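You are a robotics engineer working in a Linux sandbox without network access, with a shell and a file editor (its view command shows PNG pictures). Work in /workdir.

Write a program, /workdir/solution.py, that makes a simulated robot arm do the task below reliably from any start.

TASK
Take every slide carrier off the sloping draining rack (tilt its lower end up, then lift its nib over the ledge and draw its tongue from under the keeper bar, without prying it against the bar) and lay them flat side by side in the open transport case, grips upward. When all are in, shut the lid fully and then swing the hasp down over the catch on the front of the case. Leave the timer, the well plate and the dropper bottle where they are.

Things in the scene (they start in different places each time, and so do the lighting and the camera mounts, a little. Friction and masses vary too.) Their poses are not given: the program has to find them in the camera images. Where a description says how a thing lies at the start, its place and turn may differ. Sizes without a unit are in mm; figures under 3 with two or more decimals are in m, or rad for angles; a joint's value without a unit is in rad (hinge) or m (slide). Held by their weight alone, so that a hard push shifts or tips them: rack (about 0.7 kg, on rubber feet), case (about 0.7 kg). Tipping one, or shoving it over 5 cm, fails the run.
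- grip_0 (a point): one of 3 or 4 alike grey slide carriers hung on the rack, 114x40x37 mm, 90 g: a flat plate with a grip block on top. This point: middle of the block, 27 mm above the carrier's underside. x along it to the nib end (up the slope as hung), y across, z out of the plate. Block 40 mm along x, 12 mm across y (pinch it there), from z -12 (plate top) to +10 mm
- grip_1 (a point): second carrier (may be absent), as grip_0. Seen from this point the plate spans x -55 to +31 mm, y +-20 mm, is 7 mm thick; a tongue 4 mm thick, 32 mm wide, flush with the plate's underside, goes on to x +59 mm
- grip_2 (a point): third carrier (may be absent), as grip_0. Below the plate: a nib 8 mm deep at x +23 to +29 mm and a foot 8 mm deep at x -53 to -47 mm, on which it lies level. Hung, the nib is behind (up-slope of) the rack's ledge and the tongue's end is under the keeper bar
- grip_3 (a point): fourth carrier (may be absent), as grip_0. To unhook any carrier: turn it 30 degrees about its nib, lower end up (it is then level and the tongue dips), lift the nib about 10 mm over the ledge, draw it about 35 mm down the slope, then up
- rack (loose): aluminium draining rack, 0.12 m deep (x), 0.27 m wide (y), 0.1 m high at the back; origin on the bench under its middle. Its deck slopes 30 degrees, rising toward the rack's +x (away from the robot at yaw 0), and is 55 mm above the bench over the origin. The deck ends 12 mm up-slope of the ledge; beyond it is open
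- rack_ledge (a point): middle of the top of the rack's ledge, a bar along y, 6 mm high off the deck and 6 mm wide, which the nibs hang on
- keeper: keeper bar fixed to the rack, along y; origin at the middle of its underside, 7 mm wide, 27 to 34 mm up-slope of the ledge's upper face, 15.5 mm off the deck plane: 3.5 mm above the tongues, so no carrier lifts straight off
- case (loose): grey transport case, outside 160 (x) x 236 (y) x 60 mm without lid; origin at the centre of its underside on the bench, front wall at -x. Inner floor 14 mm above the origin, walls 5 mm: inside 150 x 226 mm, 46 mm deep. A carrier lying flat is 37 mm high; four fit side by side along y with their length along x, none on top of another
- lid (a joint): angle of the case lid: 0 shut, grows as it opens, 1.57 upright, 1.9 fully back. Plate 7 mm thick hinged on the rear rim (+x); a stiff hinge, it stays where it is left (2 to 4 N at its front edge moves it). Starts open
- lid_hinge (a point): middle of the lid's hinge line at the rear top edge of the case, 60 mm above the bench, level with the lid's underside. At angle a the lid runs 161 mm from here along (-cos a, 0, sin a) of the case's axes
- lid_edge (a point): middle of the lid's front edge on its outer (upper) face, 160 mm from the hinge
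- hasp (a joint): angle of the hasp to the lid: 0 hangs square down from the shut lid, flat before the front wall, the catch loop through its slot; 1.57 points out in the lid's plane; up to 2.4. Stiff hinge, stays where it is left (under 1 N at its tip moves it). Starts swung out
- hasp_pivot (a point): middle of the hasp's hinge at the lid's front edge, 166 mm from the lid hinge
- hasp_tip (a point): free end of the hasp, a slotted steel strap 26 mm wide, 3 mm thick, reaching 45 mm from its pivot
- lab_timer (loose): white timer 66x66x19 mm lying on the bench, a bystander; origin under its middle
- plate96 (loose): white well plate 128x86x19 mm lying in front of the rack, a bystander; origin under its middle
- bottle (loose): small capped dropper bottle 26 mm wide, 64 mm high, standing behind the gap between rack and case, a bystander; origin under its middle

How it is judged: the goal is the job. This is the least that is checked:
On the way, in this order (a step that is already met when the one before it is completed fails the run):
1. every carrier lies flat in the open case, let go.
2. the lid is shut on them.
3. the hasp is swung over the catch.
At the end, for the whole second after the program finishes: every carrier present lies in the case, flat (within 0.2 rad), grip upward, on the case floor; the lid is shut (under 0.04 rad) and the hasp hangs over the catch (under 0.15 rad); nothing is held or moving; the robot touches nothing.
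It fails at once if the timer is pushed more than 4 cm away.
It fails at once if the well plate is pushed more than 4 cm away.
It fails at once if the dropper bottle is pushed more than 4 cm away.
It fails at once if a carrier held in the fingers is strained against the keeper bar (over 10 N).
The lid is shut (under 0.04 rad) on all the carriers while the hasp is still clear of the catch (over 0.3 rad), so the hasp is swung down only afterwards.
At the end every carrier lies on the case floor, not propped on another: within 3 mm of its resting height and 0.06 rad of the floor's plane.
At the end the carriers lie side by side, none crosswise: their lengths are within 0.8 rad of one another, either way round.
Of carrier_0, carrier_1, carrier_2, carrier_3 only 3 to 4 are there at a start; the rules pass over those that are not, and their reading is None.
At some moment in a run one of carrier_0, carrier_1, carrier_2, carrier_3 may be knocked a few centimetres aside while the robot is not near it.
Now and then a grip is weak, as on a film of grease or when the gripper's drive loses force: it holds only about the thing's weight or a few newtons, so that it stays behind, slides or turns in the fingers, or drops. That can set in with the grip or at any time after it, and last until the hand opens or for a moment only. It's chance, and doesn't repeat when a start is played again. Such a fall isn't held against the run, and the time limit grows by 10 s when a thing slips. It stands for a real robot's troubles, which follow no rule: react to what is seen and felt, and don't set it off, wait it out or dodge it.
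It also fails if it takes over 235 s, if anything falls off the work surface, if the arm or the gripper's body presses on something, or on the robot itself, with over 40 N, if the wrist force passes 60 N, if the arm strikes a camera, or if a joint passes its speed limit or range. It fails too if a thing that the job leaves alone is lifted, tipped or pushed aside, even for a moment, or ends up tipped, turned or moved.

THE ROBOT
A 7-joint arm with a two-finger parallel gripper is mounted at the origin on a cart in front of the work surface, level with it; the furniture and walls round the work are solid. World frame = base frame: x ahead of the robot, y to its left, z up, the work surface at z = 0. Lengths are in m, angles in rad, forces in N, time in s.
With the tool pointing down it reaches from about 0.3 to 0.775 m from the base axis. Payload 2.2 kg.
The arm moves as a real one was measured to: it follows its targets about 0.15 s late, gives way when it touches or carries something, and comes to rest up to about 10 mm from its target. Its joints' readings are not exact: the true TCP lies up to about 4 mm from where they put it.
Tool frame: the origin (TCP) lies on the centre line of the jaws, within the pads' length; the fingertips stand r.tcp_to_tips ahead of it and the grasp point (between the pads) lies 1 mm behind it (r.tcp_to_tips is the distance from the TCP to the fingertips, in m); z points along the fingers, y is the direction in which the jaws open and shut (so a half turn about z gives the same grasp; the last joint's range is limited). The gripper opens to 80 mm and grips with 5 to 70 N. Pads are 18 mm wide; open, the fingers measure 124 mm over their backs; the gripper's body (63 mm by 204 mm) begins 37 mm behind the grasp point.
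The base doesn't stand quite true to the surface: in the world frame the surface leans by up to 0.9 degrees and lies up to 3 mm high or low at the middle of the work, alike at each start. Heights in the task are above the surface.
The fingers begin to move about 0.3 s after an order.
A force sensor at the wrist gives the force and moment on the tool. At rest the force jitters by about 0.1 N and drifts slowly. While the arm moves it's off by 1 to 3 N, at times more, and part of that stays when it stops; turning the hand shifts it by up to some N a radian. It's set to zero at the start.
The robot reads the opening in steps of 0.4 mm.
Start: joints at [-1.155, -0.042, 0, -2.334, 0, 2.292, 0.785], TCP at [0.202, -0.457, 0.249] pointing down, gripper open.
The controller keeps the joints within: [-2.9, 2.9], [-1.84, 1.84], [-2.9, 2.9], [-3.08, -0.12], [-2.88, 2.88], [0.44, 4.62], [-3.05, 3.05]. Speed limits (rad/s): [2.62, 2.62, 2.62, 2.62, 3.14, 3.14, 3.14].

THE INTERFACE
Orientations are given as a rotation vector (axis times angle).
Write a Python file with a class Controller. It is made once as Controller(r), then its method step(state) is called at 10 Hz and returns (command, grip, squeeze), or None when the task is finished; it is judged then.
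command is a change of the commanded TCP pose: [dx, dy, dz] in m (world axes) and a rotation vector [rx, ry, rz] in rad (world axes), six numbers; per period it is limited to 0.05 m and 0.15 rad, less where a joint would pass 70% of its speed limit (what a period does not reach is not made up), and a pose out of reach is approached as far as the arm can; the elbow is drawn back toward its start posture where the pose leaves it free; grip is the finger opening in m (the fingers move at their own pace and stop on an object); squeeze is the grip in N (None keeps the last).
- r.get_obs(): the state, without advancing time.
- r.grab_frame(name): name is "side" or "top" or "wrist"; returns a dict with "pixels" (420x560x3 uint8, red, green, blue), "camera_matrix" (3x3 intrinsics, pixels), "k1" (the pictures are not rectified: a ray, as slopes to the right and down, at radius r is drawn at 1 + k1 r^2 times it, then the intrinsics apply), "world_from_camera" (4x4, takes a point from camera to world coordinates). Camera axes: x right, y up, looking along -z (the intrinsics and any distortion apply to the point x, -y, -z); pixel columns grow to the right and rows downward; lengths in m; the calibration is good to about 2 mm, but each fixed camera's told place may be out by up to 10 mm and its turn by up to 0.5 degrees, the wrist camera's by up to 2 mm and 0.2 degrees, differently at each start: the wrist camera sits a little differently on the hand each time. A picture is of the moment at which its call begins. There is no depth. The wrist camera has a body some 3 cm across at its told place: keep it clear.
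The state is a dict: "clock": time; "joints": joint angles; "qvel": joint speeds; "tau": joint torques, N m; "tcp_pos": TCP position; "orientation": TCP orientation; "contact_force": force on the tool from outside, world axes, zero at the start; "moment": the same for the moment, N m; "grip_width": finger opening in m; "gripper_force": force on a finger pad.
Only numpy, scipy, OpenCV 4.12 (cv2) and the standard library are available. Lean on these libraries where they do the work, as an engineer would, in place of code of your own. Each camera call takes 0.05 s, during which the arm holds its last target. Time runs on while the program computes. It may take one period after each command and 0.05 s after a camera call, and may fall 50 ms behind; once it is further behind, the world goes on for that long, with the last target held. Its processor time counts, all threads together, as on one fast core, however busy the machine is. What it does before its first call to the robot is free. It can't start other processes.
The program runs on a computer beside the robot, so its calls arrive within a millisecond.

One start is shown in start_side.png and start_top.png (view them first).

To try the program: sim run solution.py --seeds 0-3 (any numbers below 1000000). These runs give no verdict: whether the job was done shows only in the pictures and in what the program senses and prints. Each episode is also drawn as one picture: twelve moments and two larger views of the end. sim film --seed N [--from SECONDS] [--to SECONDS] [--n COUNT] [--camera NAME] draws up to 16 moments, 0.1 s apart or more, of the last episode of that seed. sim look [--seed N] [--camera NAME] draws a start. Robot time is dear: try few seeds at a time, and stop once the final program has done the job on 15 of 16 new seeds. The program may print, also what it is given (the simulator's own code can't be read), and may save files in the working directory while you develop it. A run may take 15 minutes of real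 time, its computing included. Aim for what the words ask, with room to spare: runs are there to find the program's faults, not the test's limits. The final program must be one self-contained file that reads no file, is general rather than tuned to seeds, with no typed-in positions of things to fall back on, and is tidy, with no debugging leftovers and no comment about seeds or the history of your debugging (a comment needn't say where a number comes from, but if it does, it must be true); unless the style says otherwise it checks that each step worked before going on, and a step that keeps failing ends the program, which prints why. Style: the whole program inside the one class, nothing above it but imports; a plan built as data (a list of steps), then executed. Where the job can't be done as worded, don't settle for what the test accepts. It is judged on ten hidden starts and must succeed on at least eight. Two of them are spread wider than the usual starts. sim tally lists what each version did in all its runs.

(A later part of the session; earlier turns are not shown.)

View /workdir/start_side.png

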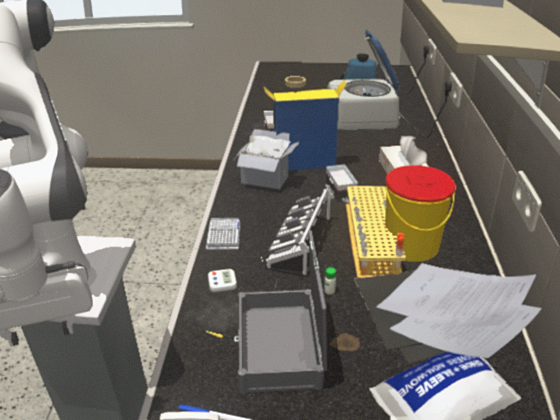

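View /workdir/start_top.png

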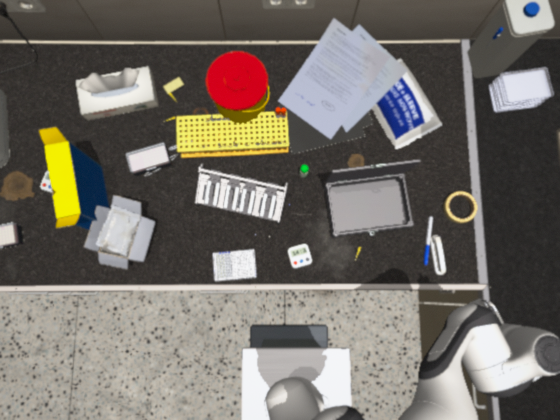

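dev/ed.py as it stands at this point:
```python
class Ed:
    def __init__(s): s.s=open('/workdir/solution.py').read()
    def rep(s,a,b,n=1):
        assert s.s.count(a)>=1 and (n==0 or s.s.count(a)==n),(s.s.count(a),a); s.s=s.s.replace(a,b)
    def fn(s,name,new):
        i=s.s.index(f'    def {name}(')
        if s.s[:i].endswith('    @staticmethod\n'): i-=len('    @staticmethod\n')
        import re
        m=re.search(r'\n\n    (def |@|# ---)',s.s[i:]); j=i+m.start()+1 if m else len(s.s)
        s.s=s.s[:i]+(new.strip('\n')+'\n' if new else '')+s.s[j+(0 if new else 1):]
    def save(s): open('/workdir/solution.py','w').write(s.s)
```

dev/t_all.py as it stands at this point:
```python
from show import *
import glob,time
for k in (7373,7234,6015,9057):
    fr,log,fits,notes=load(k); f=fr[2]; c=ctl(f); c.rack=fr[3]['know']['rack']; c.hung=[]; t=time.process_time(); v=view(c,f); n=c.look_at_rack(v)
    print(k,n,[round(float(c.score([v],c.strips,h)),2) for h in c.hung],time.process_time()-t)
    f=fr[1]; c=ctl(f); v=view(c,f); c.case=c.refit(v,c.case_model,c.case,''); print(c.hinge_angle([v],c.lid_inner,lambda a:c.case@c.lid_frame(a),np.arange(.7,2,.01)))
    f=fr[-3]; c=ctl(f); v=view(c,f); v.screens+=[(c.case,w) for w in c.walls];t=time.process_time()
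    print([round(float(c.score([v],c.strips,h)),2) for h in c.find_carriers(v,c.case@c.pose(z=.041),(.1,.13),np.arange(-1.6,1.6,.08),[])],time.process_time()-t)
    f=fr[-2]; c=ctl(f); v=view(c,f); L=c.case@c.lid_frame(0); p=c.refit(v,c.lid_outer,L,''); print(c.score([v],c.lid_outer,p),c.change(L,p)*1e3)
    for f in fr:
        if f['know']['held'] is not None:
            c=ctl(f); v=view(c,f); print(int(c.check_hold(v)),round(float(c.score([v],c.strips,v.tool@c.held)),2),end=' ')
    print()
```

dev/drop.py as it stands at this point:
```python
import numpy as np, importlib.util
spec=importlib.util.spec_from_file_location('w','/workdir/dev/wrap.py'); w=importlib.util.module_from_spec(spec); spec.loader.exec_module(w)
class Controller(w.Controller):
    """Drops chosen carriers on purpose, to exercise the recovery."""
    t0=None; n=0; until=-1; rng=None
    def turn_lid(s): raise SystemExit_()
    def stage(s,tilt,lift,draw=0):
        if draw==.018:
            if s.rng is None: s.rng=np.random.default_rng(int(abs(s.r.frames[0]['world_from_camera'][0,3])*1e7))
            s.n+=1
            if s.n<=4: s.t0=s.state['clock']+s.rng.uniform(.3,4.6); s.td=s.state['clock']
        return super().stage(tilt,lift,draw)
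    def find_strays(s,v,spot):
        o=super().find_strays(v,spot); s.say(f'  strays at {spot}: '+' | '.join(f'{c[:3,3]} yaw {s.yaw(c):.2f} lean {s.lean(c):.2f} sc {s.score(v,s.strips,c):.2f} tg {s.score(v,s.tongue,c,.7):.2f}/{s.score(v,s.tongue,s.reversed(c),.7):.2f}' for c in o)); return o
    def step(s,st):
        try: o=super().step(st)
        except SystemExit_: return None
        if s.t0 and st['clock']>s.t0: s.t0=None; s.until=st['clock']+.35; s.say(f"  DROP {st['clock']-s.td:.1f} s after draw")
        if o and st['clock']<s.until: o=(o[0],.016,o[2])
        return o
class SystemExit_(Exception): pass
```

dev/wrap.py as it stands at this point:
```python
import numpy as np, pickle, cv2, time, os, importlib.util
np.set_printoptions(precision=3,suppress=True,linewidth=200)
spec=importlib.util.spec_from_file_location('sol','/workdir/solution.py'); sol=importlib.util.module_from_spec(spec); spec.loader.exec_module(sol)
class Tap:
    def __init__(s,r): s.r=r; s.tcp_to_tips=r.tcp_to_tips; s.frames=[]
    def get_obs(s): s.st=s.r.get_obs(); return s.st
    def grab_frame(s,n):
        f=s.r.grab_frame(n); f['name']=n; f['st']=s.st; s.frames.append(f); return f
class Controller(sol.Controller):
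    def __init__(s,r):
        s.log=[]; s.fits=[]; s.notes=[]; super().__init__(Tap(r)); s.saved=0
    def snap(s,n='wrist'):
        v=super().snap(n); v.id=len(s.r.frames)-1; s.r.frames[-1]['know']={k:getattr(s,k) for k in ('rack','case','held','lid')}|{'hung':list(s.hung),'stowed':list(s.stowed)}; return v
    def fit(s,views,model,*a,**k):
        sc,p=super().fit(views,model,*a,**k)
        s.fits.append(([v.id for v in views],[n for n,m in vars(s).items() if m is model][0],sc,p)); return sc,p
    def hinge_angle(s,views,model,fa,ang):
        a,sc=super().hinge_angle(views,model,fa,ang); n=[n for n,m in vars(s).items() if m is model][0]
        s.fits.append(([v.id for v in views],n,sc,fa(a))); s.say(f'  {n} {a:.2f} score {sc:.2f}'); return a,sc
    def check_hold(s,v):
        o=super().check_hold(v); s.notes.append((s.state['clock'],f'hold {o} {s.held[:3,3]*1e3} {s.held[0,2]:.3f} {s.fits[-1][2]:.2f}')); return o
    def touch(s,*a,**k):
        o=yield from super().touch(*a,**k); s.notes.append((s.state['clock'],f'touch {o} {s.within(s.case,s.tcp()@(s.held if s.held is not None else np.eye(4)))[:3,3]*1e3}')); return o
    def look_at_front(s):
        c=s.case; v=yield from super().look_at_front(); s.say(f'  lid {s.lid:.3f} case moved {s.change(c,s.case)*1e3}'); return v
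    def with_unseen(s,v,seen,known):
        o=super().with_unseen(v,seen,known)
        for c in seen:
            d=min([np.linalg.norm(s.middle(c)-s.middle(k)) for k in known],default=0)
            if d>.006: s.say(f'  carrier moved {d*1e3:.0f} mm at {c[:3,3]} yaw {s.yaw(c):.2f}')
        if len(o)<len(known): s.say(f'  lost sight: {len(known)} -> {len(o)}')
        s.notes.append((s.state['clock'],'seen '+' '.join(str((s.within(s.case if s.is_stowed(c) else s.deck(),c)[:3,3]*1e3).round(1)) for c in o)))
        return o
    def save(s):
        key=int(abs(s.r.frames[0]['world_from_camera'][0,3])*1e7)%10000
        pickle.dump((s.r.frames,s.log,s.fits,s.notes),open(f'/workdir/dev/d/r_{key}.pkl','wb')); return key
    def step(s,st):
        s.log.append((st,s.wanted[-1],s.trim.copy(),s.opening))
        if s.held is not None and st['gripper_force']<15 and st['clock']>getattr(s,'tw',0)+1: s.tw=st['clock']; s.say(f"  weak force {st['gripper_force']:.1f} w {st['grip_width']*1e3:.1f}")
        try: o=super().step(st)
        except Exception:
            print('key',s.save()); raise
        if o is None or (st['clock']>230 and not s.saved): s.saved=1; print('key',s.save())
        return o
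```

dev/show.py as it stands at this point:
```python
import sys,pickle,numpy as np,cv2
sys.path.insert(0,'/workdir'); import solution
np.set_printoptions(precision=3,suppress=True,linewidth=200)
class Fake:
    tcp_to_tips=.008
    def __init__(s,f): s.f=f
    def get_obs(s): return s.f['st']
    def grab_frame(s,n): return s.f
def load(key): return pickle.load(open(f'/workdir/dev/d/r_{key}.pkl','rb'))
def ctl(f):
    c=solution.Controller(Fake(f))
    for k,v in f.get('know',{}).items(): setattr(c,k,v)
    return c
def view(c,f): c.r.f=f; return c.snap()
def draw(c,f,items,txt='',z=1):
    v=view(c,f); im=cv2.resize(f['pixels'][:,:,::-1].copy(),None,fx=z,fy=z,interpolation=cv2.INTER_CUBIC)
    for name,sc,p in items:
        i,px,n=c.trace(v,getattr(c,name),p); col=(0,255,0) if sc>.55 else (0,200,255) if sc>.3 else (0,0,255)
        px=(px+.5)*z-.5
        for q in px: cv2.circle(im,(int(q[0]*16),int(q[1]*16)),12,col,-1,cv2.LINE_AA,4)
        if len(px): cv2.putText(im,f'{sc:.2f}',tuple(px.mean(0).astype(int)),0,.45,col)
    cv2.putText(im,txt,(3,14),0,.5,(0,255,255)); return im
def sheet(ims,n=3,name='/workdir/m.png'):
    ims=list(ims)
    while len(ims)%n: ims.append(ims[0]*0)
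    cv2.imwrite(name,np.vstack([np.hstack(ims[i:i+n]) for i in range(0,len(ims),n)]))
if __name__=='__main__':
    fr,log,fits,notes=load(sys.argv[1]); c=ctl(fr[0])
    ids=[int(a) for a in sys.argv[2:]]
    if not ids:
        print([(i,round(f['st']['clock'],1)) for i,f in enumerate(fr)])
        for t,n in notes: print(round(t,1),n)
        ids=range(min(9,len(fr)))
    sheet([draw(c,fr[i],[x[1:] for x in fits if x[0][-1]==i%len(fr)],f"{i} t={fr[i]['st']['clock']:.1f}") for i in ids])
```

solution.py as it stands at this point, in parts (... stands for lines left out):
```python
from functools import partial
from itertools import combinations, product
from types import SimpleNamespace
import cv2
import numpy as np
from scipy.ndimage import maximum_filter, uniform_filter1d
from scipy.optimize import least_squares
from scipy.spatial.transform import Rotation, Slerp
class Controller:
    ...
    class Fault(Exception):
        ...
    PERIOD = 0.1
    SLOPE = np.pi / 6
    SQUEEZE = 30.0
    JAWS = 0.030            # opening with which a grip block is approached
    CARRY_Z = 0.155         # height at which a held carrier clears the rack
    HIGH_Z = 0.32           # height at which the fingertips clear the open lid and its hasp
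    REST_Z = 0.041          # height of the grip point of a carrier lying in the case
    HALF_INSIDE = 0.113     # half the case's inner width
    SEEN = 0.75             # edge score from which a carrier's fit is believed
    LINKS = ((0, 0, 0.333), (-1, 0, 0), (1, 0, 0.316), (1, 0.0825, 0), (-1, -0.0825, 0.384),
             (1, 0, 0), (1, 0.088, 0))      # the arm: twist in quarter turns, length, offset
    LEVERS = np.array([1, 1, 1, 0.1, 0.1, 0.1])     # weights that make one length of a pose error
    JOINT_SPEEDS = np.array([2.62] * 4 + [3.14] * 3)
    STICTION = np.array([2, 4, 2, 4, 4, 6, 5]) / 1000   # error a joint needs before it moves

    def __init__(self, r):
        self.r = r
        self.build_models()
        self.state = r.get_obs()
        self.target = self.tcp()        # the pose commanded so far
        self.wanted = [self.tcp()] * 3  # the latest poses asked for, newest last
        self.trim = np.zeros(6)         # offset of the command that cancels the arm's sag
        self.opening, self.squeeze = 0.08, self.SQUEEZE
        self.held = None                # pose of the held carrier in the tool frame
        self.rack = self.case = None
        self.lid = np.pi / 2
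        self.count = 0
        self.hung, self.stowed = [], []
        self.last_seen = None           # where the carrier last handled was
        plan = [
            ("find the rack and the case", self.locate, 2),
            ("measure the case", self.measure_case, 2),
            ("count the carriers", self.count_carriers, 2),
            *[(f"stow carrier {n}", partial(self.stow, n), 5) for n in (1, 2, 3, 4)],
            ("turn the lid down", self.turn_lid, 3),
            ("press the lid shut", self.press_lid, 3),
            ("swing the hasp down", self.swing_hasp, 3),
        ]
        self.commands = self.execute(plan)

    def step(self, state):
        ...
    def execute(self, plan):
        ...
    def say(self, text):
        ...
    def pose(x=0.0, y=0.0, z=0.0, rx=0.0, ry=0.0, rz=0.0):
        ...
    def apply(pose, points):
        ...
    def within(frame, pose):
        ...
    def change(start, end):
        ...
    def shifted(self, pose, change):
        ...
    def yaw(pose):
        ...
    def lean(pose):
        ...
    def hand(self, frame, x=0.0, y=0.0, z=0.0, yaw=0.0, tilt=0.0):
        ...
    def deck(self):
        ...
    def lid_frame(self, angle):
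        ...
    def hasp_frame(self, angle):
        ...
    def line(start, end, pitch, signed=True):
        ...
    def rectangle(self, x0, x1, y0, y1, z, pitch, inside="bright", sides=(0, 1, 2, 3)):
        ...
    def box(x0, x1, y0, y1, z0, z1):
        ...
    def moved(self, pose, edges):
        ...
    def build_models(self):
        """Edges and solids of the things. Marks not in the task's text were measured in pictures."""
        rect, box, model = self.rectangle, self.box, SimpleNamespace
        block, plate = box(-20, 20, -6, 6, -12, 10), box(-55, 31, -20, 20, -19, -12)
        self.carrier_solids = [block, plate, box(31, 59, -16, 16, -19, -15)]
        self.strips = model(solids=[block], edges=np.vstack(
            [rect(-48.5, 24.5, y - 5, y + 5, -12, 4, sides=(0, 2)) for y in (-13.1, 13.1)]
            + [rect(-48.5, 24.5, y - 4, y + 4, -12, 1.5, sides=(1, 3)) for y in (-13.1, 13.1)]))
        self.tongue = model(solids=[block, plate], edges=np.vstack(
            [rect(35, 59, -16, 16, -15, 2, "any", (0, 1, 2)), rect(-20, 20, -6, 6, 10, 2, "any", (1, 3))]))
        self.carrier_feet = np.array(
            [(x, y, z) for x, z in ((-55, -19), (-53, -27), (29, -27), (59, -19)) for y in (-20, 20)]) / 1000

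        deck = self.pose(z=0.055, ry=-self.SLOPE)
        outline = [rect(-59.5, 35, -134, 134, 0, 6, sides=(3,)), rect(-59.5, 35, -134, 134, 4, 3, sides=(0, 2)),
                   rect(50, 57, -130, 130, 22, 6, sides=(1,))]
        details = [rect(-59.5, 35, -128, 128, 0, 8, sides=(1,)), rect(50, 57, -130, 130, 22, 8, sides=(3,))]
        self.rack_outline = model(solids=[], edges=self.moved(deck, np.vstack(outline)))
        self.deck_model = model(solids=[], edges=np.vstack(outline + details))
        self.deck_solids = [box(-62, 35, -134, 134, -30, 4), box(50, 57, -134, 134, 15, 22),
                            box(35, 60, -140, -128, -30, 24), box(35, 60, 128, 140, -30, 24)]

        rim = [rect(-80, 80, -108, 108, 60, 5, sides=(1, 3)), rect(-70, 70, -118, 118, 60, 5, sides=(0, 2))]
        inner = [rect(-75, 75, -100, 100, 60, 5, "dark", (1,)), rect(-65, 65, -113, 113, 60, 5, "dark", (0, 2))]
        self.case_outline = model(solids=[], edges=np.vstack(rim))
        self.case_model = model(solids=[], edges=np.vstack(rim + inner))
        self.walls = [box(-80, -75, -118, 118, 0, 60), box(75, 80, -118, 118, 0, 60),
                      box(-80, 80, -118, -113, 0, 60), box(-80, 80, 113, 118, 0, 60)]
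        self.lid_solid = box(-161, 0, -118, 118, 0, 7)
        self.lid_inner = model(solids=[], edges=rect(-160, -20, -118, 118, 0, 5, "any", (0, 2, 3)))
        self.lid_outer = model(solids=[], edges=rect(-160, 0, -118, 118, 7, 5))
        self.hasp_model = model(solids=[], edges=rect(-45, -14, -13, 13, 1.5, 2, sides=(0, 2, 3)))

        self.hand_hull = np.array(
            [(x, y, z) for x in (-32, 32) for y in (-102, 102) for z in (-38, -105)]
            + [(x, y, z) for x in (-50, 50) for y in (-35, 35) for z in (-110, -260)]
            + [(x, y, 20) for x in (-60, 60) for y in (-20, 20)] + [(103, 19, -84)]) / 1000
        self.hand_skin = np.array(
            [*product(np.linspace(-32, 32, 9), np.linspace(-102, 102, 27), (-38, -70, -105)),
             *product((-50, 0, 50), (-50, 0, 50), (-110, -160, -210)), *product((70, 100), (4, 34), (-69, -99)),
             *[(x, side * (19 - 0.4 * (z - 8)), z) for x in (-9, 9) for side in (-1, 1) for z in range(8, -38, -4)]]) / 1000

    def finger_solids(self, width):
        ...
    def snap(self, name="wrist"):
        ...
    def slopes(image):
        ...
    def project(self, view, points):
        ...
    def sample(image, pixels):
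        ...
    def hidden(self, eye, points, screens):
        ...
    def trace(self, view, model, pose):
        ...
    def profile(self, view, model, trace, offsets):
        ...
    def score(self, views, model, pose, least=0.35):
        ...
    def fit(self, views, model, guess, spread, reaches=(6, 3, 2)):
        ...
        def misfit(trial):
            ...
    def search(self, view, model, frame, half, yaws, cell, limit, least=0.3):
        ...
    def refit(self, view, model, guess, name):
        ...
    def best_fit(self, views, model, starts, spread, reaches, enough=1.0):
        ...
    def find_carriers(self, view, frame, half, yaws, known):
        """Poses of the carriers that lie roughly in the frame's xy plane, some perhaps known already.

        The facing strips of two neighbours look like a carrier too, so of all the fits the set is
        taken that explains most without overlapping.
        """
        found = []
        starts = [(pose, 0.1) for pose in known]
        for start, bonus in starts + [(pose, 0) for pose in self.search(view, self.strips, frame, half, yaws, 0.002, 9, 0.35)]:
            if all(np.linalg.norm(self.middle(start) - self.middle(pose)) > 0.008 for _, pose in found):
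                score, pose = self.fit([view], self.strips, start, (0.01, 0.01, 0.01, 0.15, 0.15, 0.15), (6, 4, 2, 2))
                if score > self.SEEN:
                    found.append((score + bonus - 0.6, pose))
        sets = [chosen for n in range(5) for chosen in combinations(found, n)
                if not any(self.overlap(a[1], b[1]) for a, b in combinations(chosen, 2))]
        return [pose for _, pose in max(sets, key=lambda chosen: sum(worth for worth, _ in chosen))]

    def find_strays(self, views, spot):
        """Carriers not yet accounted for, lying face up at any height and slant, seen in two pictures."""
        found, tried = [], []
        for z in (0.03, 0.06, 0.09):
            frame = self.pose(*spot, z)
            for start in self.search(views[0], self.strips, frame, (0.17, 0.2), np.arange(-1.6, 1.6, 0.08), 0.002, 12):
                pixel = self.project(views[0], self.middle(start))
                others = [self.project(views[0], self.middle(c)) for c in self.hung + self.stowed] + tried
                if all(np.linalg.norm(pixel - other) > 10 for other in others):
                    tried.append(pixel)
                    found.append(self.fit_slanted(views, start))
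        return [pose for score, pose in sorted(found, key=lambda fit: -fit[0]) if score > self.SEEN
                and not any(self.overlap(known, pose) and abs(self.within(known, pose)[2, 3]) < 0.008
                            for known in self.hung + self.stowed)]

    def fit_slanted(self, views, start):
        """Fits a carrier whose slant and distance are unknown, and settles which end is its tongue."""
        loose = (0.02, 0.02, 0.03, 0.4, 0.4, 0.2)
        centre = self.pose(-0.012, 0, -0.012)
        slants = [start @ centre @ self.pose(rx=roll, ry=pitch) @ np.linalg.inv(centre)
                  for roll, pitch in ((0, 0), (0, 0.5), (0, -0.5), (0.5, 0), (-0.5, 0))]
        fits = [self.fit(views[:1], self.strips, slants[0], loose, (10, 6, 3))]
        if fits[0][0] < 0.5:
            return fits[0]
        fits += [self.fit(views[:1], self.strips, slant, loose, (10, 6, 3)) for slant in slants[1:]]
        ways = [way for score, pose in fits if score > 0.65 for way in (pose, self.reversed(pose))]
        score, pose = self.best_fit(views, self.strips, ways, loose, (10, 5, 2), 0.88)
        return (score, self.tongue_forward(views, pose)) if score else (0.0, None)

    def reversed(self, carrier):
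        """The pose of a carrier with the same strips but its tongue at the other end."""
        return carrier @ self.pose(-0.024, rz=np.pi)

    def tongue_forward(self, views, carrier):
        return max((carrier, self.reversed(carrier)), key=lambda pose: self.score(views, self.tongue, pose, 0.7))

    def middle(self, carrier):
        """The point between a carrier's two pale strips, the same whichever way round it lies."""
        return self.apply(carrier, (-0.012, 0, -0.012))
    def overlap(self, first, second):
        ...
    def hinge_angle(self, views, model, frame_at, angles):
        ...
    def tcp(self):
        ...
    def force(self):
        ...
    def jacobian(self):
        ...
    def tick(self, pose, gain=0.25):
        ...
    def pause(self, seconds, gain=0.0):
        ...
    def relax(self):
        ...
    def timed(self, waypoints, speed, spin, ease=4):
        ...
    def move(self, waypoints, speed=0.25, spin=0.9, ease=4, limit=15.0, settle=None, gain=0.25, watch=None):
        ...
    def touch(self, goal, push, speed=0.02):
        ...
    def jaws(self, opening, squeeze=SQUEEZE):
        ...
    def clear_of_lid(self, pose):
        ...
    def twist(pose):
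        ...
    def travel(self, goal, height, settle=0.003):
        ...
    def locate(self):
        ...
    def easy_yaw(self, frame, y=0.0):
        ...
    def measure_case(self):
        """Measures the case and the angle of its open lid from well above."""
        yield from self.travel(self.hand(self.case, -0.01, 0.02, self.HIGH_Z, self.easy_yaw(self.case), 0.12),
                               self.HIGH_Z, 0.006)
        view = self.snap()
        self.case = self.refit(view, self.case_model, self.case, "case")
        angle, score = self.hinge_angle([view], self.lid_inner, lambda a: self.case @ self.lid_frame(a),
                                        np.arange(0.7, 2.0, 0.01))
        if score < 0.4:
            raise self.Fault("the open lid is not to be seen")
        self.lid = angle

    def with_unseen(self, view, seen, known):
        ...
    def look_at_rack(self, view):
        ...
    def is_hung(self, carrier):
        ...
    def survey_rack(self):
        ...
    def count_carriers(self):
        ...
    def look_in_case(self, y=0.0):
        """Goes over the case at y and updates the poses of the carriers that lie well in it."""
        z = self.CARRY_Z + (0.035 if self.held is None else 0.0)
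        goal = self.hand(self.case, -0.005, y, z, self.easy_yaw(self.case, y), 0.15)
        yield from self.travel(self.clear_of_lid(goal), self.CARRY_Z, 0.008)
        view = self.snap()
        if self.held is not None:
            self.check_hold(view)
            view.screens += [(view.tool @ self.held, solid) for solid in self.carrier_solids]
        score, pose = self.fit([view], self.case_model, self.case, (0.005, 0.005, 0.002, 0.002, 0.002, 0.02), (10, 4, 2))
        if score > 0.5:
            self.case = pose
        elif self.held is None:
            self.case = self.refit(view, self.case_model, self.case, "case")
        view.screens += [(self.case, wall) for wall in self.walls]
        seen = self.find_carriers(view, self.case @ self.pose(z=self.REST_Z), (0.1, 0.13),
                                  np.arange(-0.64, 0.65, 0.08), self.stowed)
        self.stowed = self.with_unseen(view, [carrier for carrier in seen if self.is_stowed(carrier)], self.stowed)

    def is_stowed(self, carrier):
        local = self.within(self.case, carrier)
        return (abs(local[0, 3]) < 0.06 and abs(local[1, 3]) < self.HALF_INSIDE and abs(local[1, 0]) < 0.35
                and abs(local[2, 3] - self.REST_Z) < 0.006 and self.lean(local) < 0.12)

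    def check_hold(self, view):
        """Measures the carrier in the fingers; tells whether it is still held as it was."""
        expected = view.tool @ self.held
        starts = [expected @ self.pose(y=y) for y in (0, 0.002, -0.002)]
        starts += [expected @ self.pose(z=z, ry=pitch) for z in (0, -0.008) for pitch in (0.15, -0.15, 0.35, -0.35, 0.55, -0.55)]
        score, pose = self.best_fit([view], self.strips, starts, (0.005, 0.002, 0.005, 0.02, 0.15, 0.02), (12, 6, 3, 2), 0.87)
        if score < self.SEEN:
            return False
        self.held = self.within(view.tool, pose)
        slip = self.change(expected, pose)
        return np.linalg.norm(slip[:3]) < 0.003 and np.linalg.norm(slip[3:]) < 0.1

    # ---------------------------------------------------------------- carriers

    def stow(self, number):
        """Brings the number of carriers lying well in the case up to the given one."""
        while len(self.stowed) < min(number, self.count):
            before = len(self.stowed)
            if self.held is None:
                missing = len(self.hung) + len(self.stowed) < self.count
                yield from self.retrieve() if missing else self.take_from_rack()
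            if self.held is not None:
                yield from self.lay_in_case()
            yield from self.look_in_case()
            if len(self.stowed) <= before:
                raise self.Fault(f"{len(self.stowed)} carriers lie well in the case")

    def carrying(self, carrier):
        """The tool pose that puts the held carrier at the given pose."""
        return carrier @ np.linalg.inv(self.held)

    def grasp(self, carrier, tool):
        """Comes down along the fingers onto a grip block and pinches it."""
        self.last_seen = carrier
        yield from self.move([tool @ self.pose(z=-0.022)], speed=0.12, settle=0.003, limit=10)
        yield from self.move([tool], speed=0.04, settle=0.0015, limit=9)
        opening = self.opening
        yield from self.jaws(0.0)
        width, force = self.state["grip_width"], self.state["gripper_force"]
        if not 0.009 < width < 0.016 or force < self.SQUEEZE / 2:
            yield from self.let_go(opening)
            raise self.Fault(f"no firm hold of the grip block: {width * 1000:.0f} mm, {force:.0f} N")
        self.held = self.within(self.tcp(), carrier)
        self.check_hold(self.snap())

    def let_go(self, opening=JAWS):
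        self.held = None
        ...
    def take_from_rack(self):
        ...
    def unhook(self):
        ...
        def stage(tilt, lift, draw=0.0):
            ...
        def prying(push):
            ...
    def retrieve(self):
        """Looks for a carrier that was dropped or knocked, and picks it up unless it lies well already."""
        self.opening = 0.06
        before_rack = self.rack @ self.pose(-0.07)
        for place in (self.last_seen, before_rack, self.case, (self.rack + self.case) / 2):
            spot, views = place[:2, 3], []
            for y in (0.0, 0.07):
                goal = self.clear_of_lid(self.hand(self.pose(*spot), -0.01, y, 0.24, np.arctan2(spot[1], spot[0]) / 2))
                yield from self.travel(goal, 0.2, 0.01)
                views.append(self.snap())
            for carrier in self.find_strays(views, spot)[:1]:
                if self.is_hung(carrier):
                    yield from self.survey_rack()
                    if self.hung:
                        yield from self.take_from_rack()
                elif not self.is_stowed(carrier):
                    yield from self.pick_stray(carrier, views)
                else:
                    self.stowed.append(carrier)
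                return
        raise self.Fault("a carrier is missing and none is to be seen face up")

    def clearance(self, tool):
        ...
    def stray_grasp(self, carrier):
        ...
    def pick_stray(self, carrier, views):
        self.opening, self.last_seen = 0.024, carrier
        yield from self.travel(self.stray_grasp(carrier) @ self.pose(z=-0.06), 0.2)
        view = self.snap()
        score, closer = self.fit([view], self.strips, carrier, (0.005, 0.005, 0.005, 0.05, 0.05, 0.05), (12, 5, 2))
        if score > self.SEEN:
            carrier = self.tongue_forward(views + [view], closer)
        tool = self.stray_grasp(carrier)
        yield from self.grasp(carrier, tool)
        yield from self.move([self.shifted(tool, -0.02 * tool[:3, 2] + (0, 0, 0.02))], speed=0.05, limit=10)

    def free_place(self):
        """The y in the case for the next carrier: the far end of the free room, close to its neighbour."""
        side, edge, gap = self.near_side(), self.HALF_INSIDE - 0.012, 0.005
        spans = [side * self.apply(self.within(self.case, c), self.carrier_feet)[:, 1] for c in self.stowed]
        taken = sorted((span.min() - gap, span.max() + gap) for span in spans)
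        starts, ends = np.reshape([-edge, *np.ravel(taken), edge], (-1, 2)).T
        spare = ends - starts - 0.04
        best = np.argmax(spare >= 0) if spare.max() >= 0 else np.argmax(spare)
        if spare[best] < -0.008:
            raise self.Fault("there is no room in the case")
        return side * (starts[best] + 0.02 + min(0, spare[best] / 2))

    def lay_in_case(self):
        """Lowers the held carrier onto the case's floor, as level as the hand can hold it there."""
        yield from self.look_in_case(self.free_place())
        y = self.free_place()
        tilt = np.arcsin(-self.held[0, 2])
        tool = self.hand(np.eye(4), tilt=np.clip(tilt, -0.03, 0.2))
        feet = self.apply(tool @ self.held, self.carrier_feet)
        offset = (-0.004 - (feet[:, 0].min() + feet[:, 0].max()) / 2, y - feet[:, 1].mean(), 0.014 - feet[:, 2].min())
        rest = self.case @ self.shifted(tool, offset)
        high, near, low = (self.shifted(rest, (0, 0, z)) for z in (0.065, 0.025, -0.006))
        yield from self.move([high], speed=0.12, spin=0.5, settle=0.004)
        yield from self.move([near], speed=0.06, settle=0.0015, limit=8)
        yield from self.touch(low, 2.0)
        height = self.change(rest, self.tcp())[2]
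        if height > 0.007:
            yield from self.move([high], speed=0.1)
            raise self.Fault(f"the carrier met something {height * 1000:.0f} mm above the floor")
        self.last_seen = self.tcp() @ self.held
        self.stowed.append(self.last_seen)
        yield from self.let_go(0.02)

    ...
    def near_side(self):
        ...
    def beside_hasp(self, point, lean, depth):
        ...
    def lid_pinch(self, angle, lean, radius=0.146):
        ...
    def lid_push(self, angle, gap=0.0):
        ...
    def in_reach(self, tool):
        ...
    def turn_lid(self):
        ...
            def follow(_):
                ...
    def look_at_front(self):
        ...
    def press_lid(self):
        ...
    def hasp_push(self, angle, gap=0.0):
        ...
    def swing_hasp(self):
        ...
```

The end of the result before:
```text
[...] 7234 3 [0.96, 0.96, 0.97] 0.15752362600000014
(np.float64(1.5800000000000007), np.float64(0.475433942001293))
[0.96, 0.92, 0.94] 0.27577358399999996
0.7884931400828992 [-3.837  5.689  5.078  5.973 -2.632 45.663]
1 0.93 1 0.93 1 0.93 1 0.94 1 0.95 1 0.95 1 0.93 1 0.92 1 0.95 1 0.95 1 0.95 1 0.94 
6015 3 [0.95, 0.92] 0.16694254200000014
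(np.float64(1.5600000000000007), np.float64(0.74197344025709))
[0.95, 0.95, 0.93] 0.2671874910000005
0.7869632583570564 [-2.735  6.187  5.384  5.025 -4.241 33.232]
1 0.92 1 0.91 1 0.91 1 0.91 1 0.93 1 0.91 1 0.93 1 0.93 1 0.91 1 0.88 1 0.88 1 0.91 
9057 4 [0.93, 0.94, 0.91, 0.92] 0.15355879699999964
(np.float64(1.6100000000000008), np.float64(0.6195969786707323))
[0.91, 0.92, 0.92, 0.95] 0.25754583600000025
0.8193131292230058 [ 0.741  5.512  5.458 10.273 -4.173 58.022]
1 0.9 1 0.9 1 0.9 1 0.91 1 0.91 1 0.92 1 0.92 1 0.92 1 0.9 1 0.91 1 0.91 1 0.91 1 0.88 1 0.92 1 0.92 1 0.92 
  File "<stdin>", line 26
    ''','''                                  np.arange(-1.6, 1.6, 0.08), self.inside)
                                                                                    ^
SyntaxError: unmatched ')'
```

```bash
cd /workdir/dev; python3 - <<'E'
from ed import Ed
e=Ed()
e.rep('rect(-160, -20, -118, 118, 0, 5, "any", (0, 2, 3))','rect(-162, -20, -120, 120, 0, 4, "any", (0, 2, 3))')
e.rep("rect(-160, 0, -118, 118, 7, 5)","rect(-162, 2, -120, 120, 7, 5)"); e.rep("box(-161, 0, -118, 118, 0, 7)","box(-162, 2, -120, 120, 0, 7)")
e.rep("y + 4, -12, 1.5,","y + 4, -12, 0.8,"); e.rep("SEEN = 0.75 ","SEEN = 0.78 ")
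e.rep("self.hung, self.stowed = [], []\n","self.hung, self.inside = [], []  # poses of the carriers on the rack and in the case\n        self.hook = None                # deck axes at the nib of the held carrier, as it hung\n")
e.rep('''                score, pose = self.fit([view], self.strips, start, (0.01, 0.01, 0.01, 0.15, 0.15, 0.15), (6, 4, 2, 2))
''','''                score, pose = self.fit([view], self.strips, start, spread, reaches)
                if 0.5 < score < 0.9:
                    along = [start @ self.pose(x) for x in (0.008, -0.008)]
                    score, pose = self.best_fit([view], self.strips, [pose] + along, spread, reaches, 0.9)
''')
e.rep("        found = []\n        starts = [(pose, 0.1)","        found, spread, reaches = [], (0.01, 0.01, 0.01, 0.15, 0.15, 0.15), (6, 3, 2)\n        starts = [(pose, 0.05)")
e.rep("score + bonus - 0.6","score + bonus - 0.7")
e.rep("self.hung + self.stowed","self.hung + self.inside",3)
e.fn('tongue_forward','''
    def tongue_forward(self, views, carrier, margin=0.0):
        """The carrier's pose, reversed if the pictures favour that by more than the margin."""
        other = self.reversed(carrier)
        gain = self.score(views, self.tongue, other, 0.7) - self.score(views, self.tongue, carrier, 0.7)
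        return other if gain > margin else carrier
''')
e.rep("carriers that lie well in it.","carriers in it.")
e.rep('''                                  np.arange(-0.64, 0.65, 0.08), self.stowed)
        self.stowed = self.with_unseen(view, [carrier for carrier in seen if self.is_stowed(carrier)], self.stowed)
''','''                                  np.arange(-1.6, 1.6, 0.08), self.inside)
        self.inside = self.with_unseen(view, seen, self.inside)
''')
e.rep('''    def check_hold(''','''    def stowed(self):
        return sum(map(self.is_stowed, self.inside))

    def check_hold(''')
e.fn('stow','''
    def stow(self, number):
        """Brings the number of carriers lying well in the case up to the given one, if there are so many."""
        if number > self.count:
            yield from self.survey_rack()
            self.count += len(self.hung)
        while self.stowed() < min(number, self.count):
            if self.held is None:
                yield from self.pick_next()
            expected = self.stowed() + (self.held is not None)
            if self.held is not None:
                yield from self.lay_in_case()
            yield from self.look_in_case()
            if self.stowed() < expected:
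                raise self.Fault(f"only {self.stowed()} carriers lie well in the case")

    def pick_next(self):
        """Picks a carrier that has gone missing, lies badly or is in the way; failing those, a hung one."""
        if len(self.hung) + len(self.inside) < self.count:
            yield from self.retrieve()
        elif self.stowed() < len(self.inside) or len(self.places(self.inside)) < len(self.hung):
            worst = max(range(len(self.inside)), key=lambda i: (
                not self.is_stowed(self.inside[i]), len(self.places(self.inside[:i] + self.inside[i + 1:])),
                abs(self.within(self.case, self.inside[i])[1, 0])))
            yield from self.pick_stray(self.inside.pop(worst), [])
        else:
            yield from self.take_from_rack()
''')
e.fn('unhook','''
    def stage(self, tilt, lift, draw=0.0):
        """Tool pose for the held carrier off its hook: turned about its nib (1 is level), lifted, drawn out."""
        carrier = self.hook @ self.pose(ry=tilt * self.SLOPE) @ self.pose(*-self.HEEL)
        return self.carrying(self.shifted(carrier, self.rack[:3, :3] @ (-draw, 0, lift)))

    def prying(self, push):
        return push @ self.hook[:3, 2] < -6 and "the tongue bears on the keeper bar"

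    def unhook(self):
        """Tilts the held carrier level about its nib, lifts the nib over the ledge and draws it out."""
        self.hook, stage = self.deck(), self.stage
        self.hook[:3, 3] = self.apply(self.tcp() @ self.held, self.HEEL)
        try:
            for waypoints in ([stage(u, 0.002 + 0.003 * u) for u in np.linspace(0.03, 1, 5)], [stage(1, 0.008)]):
                yield from self.move(waypoints, speed=0.02, spin=0.25, ease=8, limit=14, settle=0.0015, watch=self.prying)
                if not self.check_hold(self.snap()) or self.state["gripper_force"] < self.SQUEEZE / 3:
                    raise self.Fault("the grip is failing on the rack")
            yield from self.move([stage(1, 0.008, 0.018), stage(1, 0.005, 0.035)], speed=0.04, limit=8, watch=self.prying)
        except self.Fault:
            if self.held is not None:
                yield from self.hang_up()
            raise
        yield from self.move([stage(1, 0.02, 0.042), stage(1, 0.045, 0.042)], speed=0.1, limit=8)

    def hang_up(self):
        """Puts the held carrier back on the rack, its nib safely behind the ledge, and lets go."""
        self.check_hold(self.snap())
        nib = self.within(self.hook, self.tcp() @ self.held @ self.pose(*self.HEEL))[:3, 3]
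        away = np.linalg.norm(nib) > 0.06
        if away:
            yield from self.travel(self.stage(1, 0.045, 0.042), self.CARRY_Z)
            yield from self.move([self.stage(1, 0.008, 0.035)], speed=0.06, limit=8, settle=0.0015)
        if away or nib[0] < -0.002:
            yield from self.move([self.stage(1, 0.008, -0.003)], speed=0.03, limit=8, settle=0.0015)
        yield from self.move([self.stage(0, 0.0025, -0.003)], speed=0.02, spin=0.25, ease=8, settle=0.0015, watch=self.prying)
        self.hung.append(self.tcp() @ self.held)
        yield from self.let_go()
''')
e.rep("force < self.SQUEEZE / 2:","force < self.SQUEEZE / 3:")
e.rep("    SEEN =","    HEEL = np.array([0.029, 0, -0.027])     # edge of a carrier's nib about which it is tilted\n    SEEN =")
e.rep("                    self.stowed.append(carrier)","                    self.inside.append(carrier)")
e.rep("        self.opening, self.last_seen = 0.024, carrier\n","        self.opening, self.last_seen, self.hook = 0.024, carrier, None\n")
e.rep("self.tongue_forward(views + [view], closer)","self.tongue_forward(views + [view], closer, 0.0 if views else 0.15)")
e.fn('free_place','''
    def places(self, carriers):
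        """The values of y where more carriers fit beside those given, packed from the case's far side."""
        side, edge, gap = self.near_side(), self.HALF_INSIDE - 0.012, 0.005
        spans = [side * self.apply(self.within(self.case, c), self.carrier_feet)[:, 1] for c in carriers]
        taken = sorted((span.min() - gap, span.max() + gap) for span in spans)
        free = np.reshape([-edge, *np.ravel(taken), edge], (-1, 2))
        return [side * min(y, end - 0.019) for start, end in free for y in np.arange(start + 0.02, end - 0.017, 0.04 + gap)]
''')
e.rep('''        yield from self.look_in_case(self.free_place())
        y = self.free_place()
''','''        yield from self.look_in_case(*self.places(self.inside)[:1])
        if not self.places(self.inside):
            if self.hook is not None:
                yield from self.hang_up()
            raise self.Fault("there is no room in the case")
        y = self.places(self.inside)[0]
''')
e.rep("        self.stowed.append(self.last_seen)","        self.inside.append(self.last_seen)")
e.rep("self.HIGH_Z, self.easy_yaw(self.case), 0.12)","self.HIGH_Z, self.easy_yaw(self.case), 0.18)")
e.rep('''        if score < 0.4:
            raise self.Fault("the open''','''        if score < 0.3:
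            raise self.Fault("the open''')
e.save()
s=open('wrap.py').read().replace("'stowed':list(s.stowed)","'inside':list(s.inside)"); open('wrap.py','w').write(s)
s=open('show.py').read().replace("items(): setattr(c,k,v)","items(): k=='stowed' or setattr(c,k,v)"); open('show.py','w').write(s)
E
wc ../solution.py; python3 t_all.py
```

```text
  950  6116 52589 ../solution.py
7373 3 [0.96, 0.95, 0.95] 0.38331850199999995
(np.float64(1.4700000000000006), np.float64(0.6199691933767546))
[0.94, 0.91, 0.95] 0.34919949100000003
0.8112576710360457 [ 0.089  4.12  -1.147 -0.333  0.663 36.502]
1 0.93 1 0.94 1 0.94 1 0.94 1 0.93 1 0.93 1 0.93 1 0.93 1 0.94 1 0.94 1 0.94 1 0.94 
7234 3 [0.96, 0.96, 0.97] 0.40566037899999996
(np.float64(1.5800000000000007), np.float64(0.48252829247179535))
[0.96, 0.92, 0.94] 0.44805759599999995
0.7916422322986133 [-1.167  4.143 -1.307 -2.632  0.37  43.732]
1 0.93 1 0.94 1 0.94 1 0.94 1 0.95 1 0.95 1 0.93 1 0.92 1 0.95 1 0.95 1 0.95 1 0.94 
6015 3 [0.94, 0.91, 0.92] 0.3475692810000002
(np.float64(1.5600000000000007), np.float64(0.7767421769987121))
[0.94, 0.94, 0.92] 0.4032948049999998
0.8044898735367239 [-0.384  4.272 -0.881 -1.946  0.062 31.396]
1 0.92 1 0.91 1 0.92 1 0.92 1 0.93 1 0.92 1 0.93 1 0.93 1 0.91 1 0.88 1 0.88 1 0.92 
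9057 4 [0.93, 0.93, 0.92, 0.92] 0.2743545859999994
(np.float64(1.6100000000000008), np.float64(0.6816809525605168))
[0.91, 0.92, 0.91, 0.94] 0.42671504299999974
0.8291282860209261 [ 3.531  3.985 -0.837  2.181 -1.561 56.059]
1 0.9 1 0.91 1 0.91 1 0.91 1 0.91 1 0.92 1 0.92 1 0.92 1 0.91 1 0.91 1 0.92 1 0.91 1 0.88 1 0.92 1 0.92 1 0.92
```

```bash
cd /workdir; sim run dev/drop.py --seeds 20-23
```

```text
seed 20: ran (164.27 s, 13.82 s of it while the program computed)
  peaks (forces smoothed over 0.04 s; joint_speed as a share of its limit): {'wrist_N': 8.56, 'joint_speed': 0.72}
  printed:
    [  0.1 s] find the rack and the case: done
    [  6.1 s]   lid_inner 1.61 score 0.82
    [  6.1 s] measure the case: done
    [  8.7 s] 4 carriers on the rack
    [  8.7 s] count the carriers: done
    [ 19.2 s]   DROP 1.2 s after draw
    [ 19.5 s]   weak force 0.0 w 15.1
    [ 20.1 s] stow carrier 1: try 1 failed: the carrier slipped out of the fingers
    [ 21.6 s]   strays at [0.501 0.116]: [0.466 0.127 0.05 ] yaw -0.30 lean 0.44 sc 0.95 tg 0.67/0.42 | [0.466 0.127 0.05 ] yaw -0.30 lean 0.44 sc 0.95 tg 0.67/0.42
    [ 42.2 s] stow carrier 1: done
    [ 54.9 s]   DROP 0.3 s after draw
    [ 55.2 s]   weak force 0.0 w 15.1
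    [ 55.8 s] stow carrier 2: try 1 failed: the carrier slipped out of the fingers
    [ 57.7 s]   strays at [0.502 0.172]: [0.467 0.169 0.05 ] yaw -0.08 lean 0.45 sc 0.95 tg 0.78/0.36
    [ 65.5 s]   weak force 7.0 w 12.1
    [ 66.4 s] stow carrier 2: try 2 failed: the carrier slipped out of the fingers
    [ 69.5 s]   strays at [0.466 0.168]: [0.466 0.17  0.05 ] yaw -0.06 lean 0.46 sc 0.94 tg 0.73/0.30 | [0.466 0.17  0.05 ] yaw -0.06 lean 0.46 sc 0.94 tg 0.73/0.30
    [ 90.0 s] stow carrier 2: done
    [104.0 s]   DROP 1.0 s after draw
    [104.3 s]   weak force 0.0 w 15.1
    [104.9 s] stow carrier 3: try 1 failed: the carrier slipped out of the fingers
    [106.7 s]   strays at [0.501 0.238]: [0.468 0.246 0.051] yaw -0.14 lean 0.45 sc 0.94 tg 0.66/0.23 | [0.468 0.246 0.051] yaw -0.14 lean 0.45 sc 0.94 tg 0.66/0.23
    [126.1 s] stow carrier 3: done
    [141.2 s]   DROP 2.2 s after draw
    [141.5 s]   weak force 0.0 w 15.1
    [142.1 s] stow carrier 4: try 1 failed: the carrier slipped out of the fingers
    [143.7 s]   strays at [0.485 0.122]: [0.466 0.235 0.053] yaw -0.09 lean 0.27 sc 0.95 tg 0.70/0.29
    [162.7 s] stow carrier 4: done
    key 8703
seed 21: ran (91.42 s, 15.22 s of it while the program computed)
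  peaks (forces smoothed over 0.04 s; joint_speed as a share of its limit): {'wrist_N': 6.1, 'joint_speed': 0.69}
  printed:
    [  0.1 s] find the rack and the case: done
    [  6.0 s]   lid_inner 1.67 score 0.57
    [  6.0 s] measure the case: done
    [  8.2 s] 4 carriers on the rack
    [  8.2 s] count the carriers: done
    [ 23.5 s]   DROP 4.5 s after draw
    [ 23.8 s]   weak force 0.0 w 15.1
    [ 24.4 s] stow carrier 1: try 1 failed: the carrier slipped out of the fingers
    [ 26.1 s]   strays at [ 0.521 -0.288]: 
    [ 30.9 s]   strays at [0.469 0.16 ]: 
    [ 36.1 s]   strays at [ 0.537 -0.208]: [ 0.475 -0.382  0.073] yaw 3.03 lean 0.21 sc 0.72 tg 0.34/0.15
    [ 43.4 s] stow carrier 1: try 2 failed: no firm hold of the grip block: 0 mm, 0 N
    [ 45.3 s]   strays at [ 0.475 -0.382]: [ 0.509 -0.287  0.043] yaw 3.02 lean 0.27 sc 0.83 tg 0.42/0.25
    [ 53.7 s] stow carrier 1: try 3 failed: no firm hold of the grip block: 0 mm, 0 N
    [ 55.6 s]   strays at [ 0.509 -0.288]: 
    [ 59.8 s]   strays at [0.469 0.16 ]: 
    [ 66.1 s]   strays at [ 0.537 -0.208]: [ 0.475 -0.38   0.075] yaw 3.01 lean 0.16 sc 0.73 tg 0.32/0.20
    [ 73.9 s] stow carrier 1: try 4 failed: no firm hold of the grip block: 0 mm, 0 N
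    [ 75.8 s]   strays at [ 0.475 -0.38 ]: [ 0.509 -0.287  0.043] yaw 3.02 lean 0.29 sc 0.83 tg 0.41/0.24
    [ 90.1 s] stow carrier 1: try 5 failed: the carrier met something 8 mm above the floor
    [ 90.1 s] stopping: could not stow carrier 1
    key 783
seed 22: ran (122.26 s, 10.76 s of it while the program computed)
  peaks (forces smoothed over 0.04 s; joint_speed as a share of its limit): {'wrist_N': 9.29, 'joint_speed': 0.71}
  printed:
    [  0.1 s] find the rack and the case: done
    [  6.4 s]   lid_inner 1.70 score 0.75
    [  6.4 s] measure the case: done
    [  8.5 s] 3 carriers on the rack
    [  8.5 s] count the carriers: done
    [ 21.1 s]   DROP 1.2 s after draw
    [ 21.4 s]   weak force 0.0 w 15.1
    [ 22.0 s] stow carrier 1: try 1 failed: the carrier slipped out of the fingers
    [ 23.6 s]   strays at [0.465 0.02 ]: [0.44  0.009 0.051] yaw 0.21 lean 0.53 sc 0.96 tg 0.74/0.48 | [0.44  0.009 0.051] yaw 0.21 lean 0.52 sc 0.96 tg 0.75/0.48 | [0.493 0.13  0.089] yaw -0.11 lean 0.77 sc 0.79 tg 0.34/0.30 | [0.494 0.131 0.089] yaw -0.11 lean 0.76 sc 0.79 tg 0.35/0.28
    [ 46.0 s] stow carrier 1: done
    [ 59.7 s]   DROP 1.1 s after draw
    [ 60.0 s]   weak force 0.0 w 15.1
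    [ 60.6 s] stow carrier 2: try 1 failed: the carrier slipped out of the fingers
    [ 62.4 s]   strays at [0.476 0.14 ]: [0.438 0.135 0.052] yaw -0.10 lean 0.23 sc 0.96 tg 0.78/0.22
    [ 81.3 s] stow carrier 2: done
    [ 95.8 s]   DROP 0.7 s after draw
    [ 96.1 s]   weak force 0.0 w 15.1
    [ 96.7 s] stow carrier 3: try 1 failed: the carrier slipped out of the fingers
    [ 98.5 s]   strays at [0.483 0.192]: [0.471 0.214 0.056] yaw 0.33 lean 0.65 sc 0.96 tg 0.74/0.50
    [118.1 s] stow carrier 3: done
    [120.5 s] stow carrier 4: done
    key 9421
seed 23: ran (148.64 s, 13.64 s of it while the program computed)
  peaks (forces smoothed over 0.04 s; joint_speed as a share of its limit): {'wrist_N': 7.9, 'joint_speed': 0.72}
  printed:
    [  0.1 s] find the rack and the case: done
    [  6.1 s]   lid_inner 1.52 score 0.79
    [  6.1 s] measure the case: done
    [  8.6 s] 3 carriers on the rack
    [  8.6 s] count the carriers: done
    [ 15.9 s]   weak force 9.5 w 12.1
    [ 24.8 s] stow carrier 1: try 1 failed: the grip is failing on the rack
    [ 38.6 s]   DROP 2.9 s after draw
    [ 38.9 s]   weak force 0.0 w 15.1
    [ 39.5 s] stow carrier 1: try 2 failed: the carrier slipped out of the fingers
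    [ 41.0 s]   strays at [ 0.508 -0.151]: 
    [ 44.3 s]   strays at [0.476 0.217]: 
    [ 49.7 s]   strays at [ 0.544 -0.235]: 
    [ 52.8 s]   strays at [ 0.545 -0.012]: 
    [ 52.8 s] stow carrier 1: try 3 failed: a carrier is missing and none is to be seen face up
    [ 56.3 s]   strays at [ 0.508 -0.151]: [ 0.511 -0.049  0.044] yaw 0.15 lean 0.26 sc 0.80 tg 0.33/0.30
    [ 71.8 s]   carrier moved 10 mm at [ 0.529 -0.316  0.045] yaw -0.12
    [ 71.8 s] stow carrier 1: done
    [ 75.1 s]   carrier moved 23 mm at [0.536 0.279 0.082] yaw -0.08
    [ 79.4 s]   weak force 7.3 w 12.1
    [ 85.8 s]   DROP 0.8 s after draw
    [ 86.0 s]   weak force 0.0 w 15.1
    [ 86.7 s] stow carrier 2: try 1 failed: the carrier slipped out of the fingers
    [ 88.6 s]   strays at [0.506 0.242]: [0.498 0.242 0.065] yaw -0.04 lean 0.52 sc 0.93 tg 0.69/0.18
    [107.0 s] stow carrier 2: done
    [122.6 s]   DROP 2.5 s after draw
    [122.9 s]   weak force 0.0 w 15.1
    [123.5 s] stow carrier 3: try 1 failed: the carrier slipped out of the fingers
    [125.0 s]   strays at [0.519 0.037]: [0.465 0.132 0.052] yaw -0.39 lean 0.48 sc 0.94 tg 0.71/0.50
    [144.0 s] stow carrier 3: done
    [146.7 s] stow carrier 4: done
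    key 534
seed 20 drawn, picture: /workdir/pics/film_14_20.png
seed 21 drawn, picture: /workdir/pics/film_14_21.png
seed 22 drawn, picture: /workdir/pics/film_14_22.png
seed 23 drawn, picture: /workdir/pics/film_14_23.png
4 run
```

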